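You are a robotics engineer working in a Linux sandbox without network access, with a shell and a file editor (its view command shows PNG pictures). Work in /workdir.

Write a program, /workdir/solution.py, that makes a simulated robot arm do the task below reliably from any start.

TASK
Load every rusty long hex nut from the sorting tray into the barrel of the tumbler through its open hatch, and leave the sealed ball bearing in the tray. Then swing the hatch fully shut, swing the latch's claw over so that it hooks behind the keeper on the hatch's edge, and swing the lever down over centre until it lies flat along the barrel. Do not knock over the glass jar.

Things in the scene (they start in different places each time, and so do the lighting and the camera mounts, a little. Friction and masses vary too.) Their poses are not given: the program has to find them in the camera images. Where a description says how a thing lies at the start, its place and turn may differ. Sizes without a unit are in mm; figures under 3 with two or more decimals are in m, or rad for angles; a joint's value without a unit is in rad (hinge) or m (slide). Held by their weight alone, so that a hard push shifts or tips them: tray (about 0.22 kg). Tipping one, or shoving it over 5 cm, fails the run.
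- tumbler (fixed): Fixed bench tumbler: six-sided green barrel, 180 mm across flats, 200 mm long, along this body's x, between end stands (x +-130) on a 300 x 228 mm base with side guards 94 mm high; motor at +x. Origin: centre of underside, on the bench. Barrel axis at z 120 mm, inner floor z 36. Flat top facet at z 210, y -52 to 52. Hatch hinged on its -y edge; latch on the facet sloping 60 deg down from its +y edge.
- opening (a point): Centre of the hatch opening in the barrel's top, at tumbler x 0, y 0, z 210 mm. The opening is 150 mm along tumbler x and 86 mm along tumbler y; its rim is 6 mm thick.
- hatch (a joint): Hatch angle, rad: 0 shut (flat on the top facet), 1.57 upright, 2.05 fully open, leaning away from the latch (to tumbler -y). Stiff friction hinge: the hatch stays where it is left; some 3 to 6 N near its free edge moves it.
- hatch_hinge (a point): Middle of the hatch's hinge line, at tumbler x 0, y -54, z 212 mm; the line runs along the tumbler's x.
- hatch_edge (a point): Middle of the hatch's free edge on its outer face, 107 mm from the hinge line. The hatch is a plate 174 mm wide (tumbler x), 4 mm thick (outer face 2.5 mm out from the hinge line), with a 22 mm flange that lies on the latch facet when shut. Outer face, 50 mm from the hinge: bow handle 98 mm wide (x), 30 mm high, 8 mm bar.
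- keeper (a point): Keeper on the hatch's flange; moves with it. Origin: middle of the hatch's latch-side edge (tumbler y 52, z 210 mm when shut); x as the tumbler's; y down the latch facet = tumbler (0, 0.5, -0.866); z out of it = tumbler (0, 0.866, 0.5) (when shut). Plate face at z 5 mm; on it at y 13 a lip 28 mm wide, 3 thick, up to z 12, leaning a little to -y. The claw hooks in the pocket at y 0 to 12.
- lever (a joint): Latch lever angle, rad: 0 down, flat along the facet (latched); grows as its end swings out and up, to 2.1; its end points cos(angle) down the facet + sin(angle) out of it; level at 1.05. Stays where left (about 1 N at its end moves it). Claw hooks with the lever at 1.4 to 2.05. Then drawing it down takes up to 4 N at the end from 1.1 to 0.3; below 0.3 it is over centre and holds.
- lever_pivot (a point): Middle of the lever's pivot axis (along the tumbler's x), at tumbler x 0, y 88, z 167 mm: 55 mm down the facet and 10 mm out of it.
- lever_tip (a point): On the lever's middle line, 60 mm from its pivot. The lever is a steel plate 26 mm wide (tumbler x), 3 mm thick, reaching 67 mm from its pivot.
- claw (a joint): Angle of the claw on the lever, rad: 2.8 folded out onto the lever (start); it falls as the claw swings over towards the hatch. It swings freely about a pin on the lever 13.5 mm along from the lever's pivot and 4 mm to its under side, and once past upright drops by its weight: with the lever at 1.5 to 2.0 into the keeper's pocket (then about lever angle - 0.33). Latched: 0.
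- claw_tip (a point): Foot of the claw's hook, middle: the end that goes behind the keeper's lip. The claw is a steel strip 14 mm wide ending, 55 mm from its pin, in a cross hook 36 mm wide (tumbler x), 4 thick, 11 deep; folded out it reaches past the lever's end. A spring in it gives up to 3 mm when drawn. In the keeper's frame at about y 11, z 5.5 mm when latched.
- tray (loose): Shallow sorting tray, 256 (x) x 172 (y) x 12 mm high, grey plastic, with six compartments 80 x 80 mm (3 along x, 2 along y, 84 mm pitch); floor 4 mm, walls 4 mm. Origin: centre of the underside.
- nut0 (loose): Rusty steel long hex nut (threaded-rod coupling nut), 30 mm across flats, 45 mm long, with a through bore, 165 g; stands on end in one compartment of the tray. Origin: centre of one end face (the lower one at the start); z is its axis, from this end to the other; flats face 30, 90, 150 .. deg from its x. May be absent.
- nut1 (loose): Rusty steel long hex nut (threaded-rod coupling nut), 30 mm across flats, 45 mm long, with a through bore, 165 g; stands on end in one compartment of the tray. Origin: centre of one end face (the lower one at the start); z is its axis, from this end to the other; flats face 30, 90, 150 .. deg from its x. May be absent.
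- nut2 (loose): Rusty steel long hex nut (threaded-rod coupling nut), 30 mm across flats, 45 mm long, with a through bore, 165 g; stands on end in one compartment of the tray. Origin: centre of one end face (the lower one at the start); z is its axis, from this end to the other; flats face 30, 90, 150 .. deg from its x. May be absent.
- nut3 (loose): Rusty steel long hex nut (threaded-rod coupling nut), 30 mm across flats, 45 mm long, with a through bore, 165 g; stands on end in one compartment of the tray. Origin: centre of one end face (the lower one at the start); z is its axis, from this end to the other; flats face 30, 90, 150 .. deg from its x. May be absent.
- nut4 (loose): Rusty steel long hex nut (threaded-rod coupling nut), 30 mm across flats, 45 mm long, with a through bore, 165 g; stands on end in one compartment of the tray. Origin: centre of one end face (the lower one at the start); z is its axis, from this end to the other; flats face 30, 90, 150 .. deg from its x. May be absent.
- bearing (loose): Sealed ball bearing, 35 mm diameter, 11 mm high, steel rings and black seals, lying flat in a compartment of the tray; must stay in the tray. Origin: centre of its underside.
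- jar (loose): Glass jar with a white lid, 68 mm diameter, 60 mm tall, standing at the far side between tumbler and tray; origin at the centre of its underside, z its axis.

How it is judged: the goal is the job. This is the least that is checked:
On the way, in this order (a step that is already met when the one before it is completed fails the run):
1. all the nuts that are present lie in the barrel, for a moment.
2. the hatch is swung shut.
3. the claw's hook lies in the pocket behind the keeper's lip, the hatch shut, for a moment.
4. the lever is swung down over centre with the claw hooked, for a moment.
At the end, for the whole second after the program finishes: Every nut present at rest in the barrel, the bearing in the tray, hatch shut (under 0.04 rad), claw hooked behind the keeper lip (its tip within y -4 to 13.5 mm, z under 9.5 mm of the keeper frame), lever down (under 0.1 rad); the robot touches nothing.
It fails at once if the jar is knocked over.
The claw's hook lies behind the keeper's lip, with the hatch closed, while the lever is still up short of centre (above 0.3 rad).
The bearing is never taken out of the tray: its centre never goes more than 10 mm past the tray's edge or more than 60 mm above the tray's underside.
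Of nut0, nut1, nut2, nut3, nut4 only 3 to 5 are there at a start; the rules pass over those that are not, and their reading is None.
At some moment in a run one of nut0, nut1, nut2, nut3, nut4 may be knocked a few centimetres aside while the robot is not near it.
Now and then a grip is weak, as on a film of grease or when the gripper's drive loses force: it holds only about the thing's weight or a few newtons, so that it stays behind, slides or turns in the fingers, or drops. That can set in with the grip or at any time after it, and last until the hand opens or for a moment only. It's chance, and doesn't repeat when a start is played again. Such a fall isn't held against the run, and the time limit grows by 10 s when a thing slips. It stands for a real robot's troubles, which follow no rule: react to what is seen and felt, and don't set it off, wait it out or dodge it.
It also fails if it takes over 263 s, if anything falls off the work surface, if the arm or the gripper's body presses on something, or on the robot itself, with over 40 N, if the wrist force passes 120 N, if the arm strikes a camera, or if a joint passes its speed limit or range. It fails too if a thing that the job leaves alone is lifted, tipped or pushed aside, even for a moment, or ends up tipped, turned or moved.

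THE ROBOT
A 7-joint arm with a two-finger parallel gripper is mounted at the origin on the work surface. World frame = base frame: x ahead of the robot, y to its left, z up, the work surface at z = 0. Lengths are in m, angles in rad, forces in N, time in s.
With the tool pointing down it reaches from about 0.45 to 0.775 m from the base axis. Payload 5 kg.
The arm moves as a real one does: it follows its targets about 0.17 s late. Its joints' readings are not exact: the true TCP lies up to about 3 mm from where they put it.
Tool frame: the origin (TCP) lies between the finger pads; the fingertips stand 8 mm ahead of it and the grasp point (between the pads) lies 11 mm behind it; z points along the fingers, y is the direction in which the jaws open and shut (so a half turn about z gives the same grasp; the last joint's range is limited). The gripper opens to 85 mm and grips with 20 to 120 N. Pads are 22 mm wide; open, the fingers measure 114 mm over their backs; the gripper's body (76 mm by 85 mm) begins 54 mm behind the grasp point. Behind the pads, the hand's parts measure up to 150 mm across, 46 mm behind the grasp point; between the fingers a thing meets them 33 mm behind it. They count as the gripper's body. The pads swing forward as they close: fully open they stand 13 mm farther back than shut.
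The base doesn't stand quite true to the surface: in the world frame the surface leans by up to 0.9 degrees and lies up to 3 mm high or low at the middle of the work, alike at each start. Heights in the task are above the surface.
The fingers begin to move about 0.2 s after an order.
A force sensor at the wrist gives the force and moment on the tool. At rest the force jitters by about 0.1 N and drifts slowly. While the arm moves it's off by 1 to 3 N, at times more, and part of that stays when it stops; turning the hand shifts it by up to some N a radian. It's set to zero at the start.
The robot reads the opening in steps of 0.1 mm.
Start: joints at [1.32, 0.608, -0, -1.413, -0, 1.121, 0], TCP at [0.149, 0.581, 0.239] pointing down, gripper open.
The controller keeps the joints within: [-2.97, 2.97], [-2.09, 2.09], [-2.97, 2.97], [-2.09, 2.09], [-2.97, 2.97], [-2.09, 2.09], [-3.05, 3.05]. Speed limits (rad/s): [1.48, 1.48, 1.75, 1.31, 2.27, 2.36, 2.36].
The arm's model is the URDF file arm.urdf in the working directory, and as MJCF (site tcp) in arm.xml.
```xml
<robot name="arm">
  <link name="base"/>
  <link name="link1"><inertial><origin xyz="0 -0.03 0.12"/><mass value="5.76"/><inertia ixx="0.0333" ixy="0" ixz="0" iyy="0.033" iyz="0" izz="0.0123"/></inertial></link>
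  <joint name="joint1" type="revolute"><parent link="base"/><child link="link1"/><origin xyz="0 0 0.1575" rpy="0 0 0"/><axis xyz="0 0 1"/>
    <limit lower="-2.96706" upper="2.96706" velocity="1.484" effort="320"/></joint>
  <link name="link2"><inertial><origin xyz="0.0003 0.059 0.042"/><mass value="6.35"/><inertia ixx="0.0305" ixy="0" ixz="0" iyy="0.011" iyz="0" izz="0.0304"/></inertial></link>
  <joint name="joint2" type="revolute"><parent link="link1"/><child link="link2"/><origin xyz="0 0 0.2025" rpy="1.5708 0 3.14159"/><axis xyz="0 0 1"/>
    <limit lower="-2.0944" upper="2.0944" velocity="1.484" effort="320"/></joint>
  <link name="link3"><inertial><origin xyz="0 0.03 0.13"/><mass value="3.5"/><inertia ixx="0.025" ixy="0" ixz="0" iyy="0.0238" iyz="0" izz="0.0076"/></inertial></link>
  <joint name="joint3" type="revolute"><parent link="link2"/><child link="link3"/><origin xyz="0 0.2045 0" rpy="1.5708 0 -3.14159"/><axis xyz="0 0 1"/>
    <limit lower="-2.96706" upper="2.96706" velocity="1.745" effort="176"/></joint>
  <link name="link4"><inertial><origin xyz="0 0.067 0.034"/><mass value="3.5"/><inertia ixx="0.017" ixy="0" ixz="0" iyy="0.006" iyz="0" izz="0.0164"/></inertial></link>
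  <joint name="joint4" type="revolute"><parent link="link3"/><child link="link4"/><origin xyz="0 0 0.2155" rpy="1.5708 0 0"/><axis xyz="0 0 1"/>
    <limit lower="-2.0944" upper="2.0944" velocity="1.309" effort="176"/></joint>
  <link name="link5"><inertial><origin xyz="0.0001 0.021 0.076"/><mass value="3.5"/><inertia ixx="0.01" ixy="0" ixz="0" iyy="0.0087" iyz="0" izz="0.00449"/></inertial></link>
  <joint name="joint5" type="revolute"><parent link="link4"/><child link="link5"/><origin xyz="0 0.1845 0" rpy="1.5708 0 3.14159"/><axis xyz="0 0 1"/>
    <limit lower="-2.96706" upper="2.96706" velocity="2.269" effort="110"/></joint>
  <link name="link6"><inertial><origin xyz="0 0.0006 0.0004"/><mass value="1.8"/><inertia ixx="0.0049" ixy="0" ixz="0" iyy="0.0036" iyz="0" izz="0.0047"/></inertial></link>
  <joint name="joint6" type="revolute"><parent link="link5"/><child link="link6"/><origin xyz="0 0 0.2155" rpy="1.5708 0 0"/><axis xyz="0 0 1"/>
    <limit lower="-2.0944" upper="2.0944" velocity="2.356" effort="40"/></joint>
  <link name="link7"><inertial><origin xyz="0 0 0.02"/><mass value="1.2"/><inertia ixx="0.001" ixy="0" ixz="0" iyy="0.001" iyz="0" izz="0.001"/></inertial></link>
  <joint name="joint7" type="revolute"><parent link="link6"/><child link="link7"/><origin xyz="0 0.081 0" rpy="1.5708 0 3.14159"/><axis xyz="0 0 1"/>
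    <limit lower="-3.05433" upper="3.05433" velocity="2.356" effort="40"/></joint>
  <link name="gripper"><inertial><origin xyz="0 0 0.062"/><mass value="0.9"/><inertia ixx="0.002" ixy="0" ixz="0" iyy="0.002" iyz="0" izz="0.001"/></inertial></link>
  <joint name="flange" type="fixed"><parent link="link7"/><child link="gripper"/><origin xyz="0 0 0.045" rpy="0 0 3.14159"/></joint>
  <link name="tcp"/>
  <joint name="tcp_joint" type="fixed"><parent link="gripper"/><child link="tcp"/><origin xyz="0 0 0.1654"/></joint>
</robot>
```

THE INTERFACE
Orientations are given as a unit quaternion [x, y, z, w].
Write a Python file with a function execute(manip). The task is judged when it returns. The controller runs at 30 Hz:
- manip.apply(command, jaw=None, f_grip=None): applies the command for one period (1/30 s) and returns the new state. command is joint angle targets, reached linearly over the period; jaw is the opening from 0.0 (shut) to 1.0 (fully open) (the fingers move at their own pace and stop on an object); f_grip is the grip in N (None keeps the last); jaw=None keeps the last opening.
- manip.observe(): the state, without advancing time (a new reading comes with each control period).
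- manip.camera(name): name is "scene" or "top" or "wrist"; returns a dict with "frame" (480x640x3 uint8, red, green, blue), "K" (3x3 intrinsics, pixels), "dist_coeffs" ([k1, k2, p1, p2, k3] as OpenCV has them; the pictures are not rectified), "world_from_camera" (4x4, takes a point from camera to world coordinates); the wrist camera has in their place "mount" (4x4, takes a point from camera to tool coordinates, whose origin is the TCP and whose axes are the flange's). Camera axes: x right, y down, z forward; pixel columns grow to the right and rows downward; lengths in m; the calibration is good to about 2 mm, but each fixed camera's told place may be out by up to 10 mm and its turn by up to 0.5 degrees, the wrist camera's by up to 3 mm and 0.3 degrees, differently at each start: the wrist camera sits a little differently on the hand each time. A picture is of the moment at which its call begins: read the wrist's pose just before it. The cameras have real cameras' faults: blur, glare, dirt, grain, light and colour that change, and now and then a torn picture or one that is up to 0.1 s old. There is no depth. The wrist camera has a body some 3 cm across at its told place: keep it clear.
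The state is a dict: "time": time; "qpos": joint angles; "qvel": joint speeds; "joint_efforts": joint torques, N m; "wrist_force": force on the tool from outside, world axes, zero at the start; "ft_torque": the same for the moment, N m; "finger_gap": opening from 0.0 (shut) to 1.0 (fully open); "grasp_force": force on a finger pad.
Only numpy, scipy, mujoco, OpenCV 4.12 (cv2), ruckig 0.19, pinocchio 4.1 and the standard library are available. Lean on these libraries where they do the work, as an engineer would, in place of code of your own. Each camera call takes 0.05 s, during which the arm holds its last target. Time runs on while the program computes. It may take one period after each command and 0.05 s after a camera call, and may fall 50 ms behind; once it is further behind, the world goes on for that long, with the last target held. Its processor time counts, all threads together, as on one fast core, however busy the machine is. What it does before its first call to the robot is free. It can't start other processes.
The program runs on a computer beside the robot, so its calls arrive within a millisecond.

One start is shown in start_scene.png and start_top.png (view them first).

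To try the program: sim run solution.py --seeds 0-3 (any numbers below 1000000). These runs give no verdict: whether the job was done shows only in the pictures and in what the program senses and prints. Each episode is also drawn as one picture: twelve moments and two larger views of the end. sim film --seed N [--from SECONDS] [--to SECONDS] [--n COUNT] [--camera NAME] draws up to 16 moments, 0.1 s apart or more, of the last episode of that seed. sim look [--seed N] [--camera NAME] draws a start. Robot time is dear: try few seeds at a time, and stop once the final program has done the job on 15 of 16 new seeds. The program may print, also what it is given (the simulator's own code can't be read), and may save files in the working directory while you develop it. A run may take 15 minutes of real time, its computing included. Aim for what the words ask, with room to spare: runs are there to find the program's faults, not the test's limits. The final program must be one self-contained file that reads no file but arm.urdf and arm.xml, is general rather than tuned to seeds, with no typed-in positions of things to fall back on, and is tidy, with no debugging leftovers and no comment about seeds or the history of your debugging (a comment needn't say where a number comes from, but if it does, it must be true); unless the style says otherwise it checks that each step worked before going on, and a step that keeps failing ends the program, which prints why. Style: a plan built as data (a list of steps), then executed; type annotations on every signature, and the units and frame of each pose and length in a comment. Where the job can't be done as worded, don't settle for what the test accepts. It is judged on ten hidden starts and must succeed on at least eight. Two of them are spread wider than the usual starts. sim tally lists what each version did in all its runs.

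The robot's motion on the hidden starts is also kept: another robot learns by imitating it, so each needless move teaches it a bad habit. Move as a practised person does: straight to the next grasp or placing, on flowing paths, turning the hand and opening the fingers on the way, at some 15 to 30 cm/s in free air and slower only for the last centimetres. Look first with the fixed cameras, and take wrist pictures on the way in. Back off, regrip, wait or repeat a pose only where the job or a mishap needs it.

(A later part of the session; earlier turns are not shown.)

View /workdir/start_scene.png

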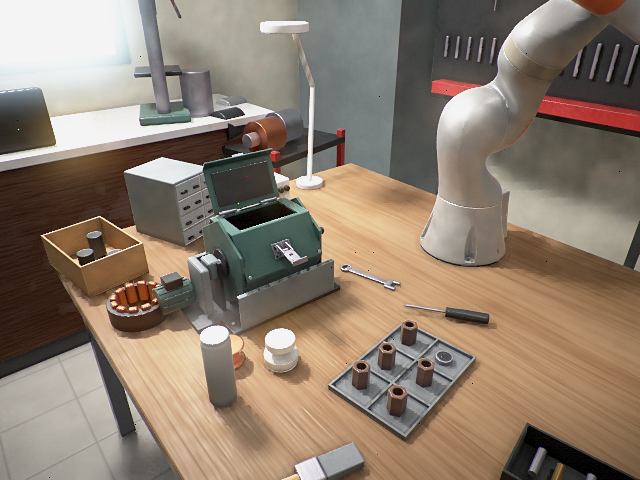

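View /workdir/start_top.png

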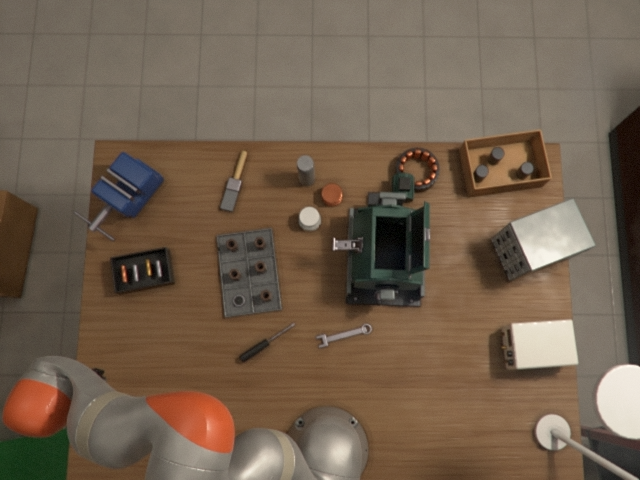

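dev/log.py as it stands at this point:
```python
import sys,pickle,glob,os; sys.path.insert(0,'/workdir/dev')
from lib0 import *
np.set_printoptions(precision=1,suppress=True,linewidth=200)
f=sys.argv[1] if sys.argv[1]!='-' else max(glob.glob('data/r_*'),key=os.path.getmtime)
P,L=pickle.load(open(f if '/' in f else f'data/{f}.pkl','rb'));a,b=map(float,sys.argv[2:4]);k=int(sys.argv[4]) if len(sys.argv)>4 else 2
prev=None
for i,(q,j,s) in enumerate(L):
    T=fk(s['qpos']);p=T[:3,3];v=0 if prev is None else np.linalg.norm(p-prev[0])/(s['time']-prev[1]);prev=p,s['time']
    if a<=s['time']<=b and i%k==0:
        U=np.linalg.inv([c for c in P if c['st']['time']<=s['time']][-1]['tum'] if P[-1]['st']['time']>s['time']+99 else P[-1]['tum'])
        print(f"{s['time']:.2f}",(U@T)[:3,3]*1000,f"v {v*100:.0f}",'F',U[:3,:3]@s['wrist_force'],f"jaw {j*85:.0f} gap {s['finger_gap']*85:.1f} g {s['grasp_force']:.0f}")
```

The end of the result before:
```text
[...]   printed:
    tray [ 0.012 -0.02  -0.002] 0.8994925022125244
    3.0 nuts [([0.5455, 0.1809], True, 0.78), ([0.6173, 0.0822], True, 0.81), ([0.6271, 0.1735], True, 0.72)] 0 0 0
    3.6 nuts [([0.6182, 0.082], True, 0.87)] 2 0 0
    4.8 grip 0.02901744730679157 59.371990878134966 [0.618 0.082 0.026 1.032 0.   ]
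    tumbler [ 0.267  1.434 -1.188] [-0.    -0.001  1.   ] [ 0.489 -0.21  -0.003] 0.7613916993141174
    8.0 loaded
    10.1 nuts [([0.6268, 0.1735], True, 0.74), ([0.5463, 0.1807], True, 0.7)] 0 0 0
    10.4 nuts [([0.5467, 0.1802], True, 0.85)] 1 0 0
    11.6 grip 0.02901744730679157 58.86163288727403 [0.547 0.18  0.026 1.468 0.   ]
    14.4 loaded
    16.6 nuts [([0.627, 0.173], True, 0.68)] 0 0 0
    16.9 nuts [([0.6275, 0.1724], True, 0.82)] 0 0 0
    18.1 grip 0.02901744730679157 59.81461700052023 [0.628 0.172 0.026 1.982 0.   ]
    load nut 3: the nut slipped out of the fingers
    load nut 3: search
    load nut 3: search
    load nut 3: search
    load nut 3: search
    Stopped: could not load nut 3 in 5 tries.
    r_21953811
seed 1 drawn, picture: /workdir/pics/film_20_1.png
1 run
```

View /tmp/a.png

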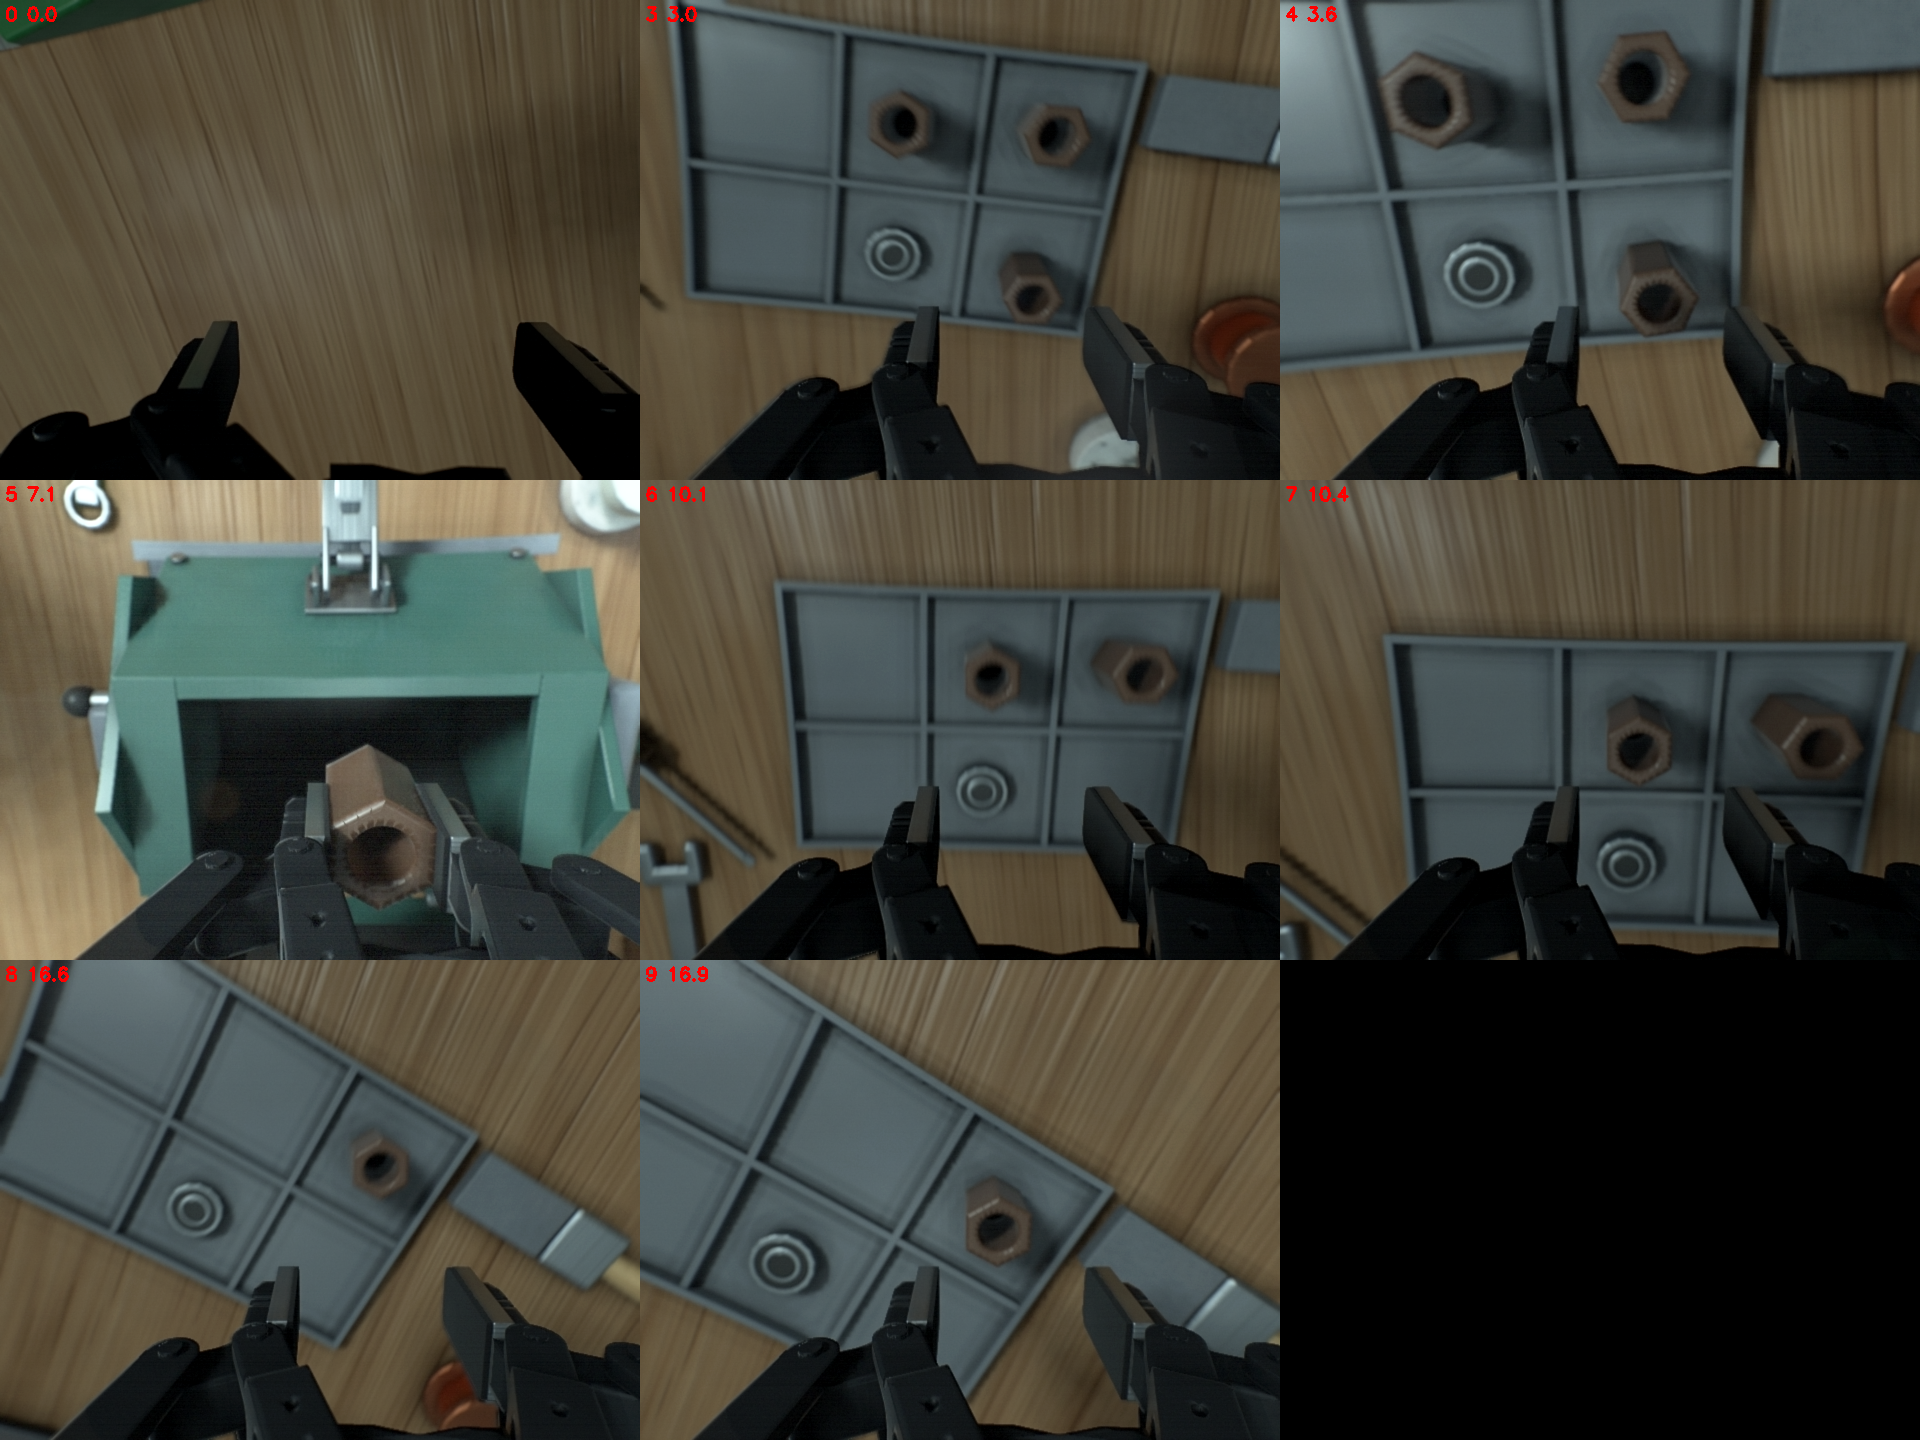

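```bash
cd /workdir; python dev/log.py - 17.9 20 1; sim film --seed 1 --from 18 --to 19.9 --n 12
```

View /workdir/pics/film_20_1.png

```text
17.92 [138.3 382.3  30.9] v 2 F [ 1.4  1.8 -0.4] jaw 0 gap 48.0 g 0
17.95 [138.3 382.3  30.3] v 2 F [ 1.   1.6 -0.6] jaw 0 gap 44.4 g 0
17.98 [138.3 382.4  29.9] v 1 F [ 0.9  1.6 -0.4] jaw 0 gap 39.7 g 0
18.02 [138.3 382.3  29.7] v 1 F [ 0.9  1.6 -0.1] jaw 0 gap 34.8 g 0
18.05 [138.4 382.3  29.5] v 1 F [5.5 3.4 2.8] jaw 0 gap 29.8 g 2
18.08 [138.6 382.4  29.7] v 1 F [-0.7  1.   9.8] jaw 0 gap 29.0 g 60
18.12 [138.6 382.4  29.6] v 0 F [-1.2  0.7 11.8] jaw 0 gap 29.0 g 60
18.15 [138.6 382.4  29.6] v 0 F [-1.7  0.7 13. ] jaw 0 gap 29.0 g 60
18.18 [138.6 382.4  29.6] v 0 F [-1.9  0.6 13.4] jaw 0 gap 29.0 g 60
18.22 [138.6 382.4  29.6] v 0 F [-1.4  0.7 11.9] jaw 0 gap 29.0 g 60
18.25 [138.6 382.4  29.6] v 0 F [1.2 1.3 2.8] jaw 0 gap 29.0 g 59
18.28 [138.5 382.4  29.8] v 0 F [ 0.9  1.8 -2.7] jaw 0 gap 29.0 g 59
18.32 [138.3 382.3  30.2] v 1 F [ 1.3  1.8 -3.3] jaw 0 gap 29.5 g 25
18.35 [138.2 382.3  31.3] v 3 F [-0.1  1.2 -1.6] jaw 0 gap 29.7 g 11
18.38 [138.2 382.3  33.1] v 5 F [ 1.3  1.3 -1.9] jaw 0 gap 29.7 g 8
18.42 [138.2 382.3  35.7] v 8 F [ 1.1  0.8 -2. ] jaw 0 gap 29.7 g 8
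18.45 [138.3 382.3  39. ] v 10 F [ 0.1  1.8 -1.7] jaw 0 gap 29.7 g 7
18.48 [138.3 382.3  43.2] v 13 F [-0.3  1.3 -1. ] jaw 0 gap 29.7 g 6
18.52 [138.4 382.3  48.1] v 15 F [ 0.   1.9 -0.3] jaw 0 gap 29.7 g 5
18.55 [138.4 382.3  53.5] v 16 F [-0.3  1.5  0.5] jaw 0 gap 29.7 g 4
18.58 [138.4 382.1  59.2] v 17 F [-0.3  2.5 -1.1] jaw 0 gap 29.6 g 4
18.62 [138.3 381.5  65.2] v 18 F [1.3 2.8 0.1] jaw 0 gap 25.5 g 0
18.65 [137.9 380.5  71.3] v 19 F [ 1.2  2.8 -0.8] jaw 0 gap 20.2 g 0
picture: /workdir/pics/part_1_1.png
```

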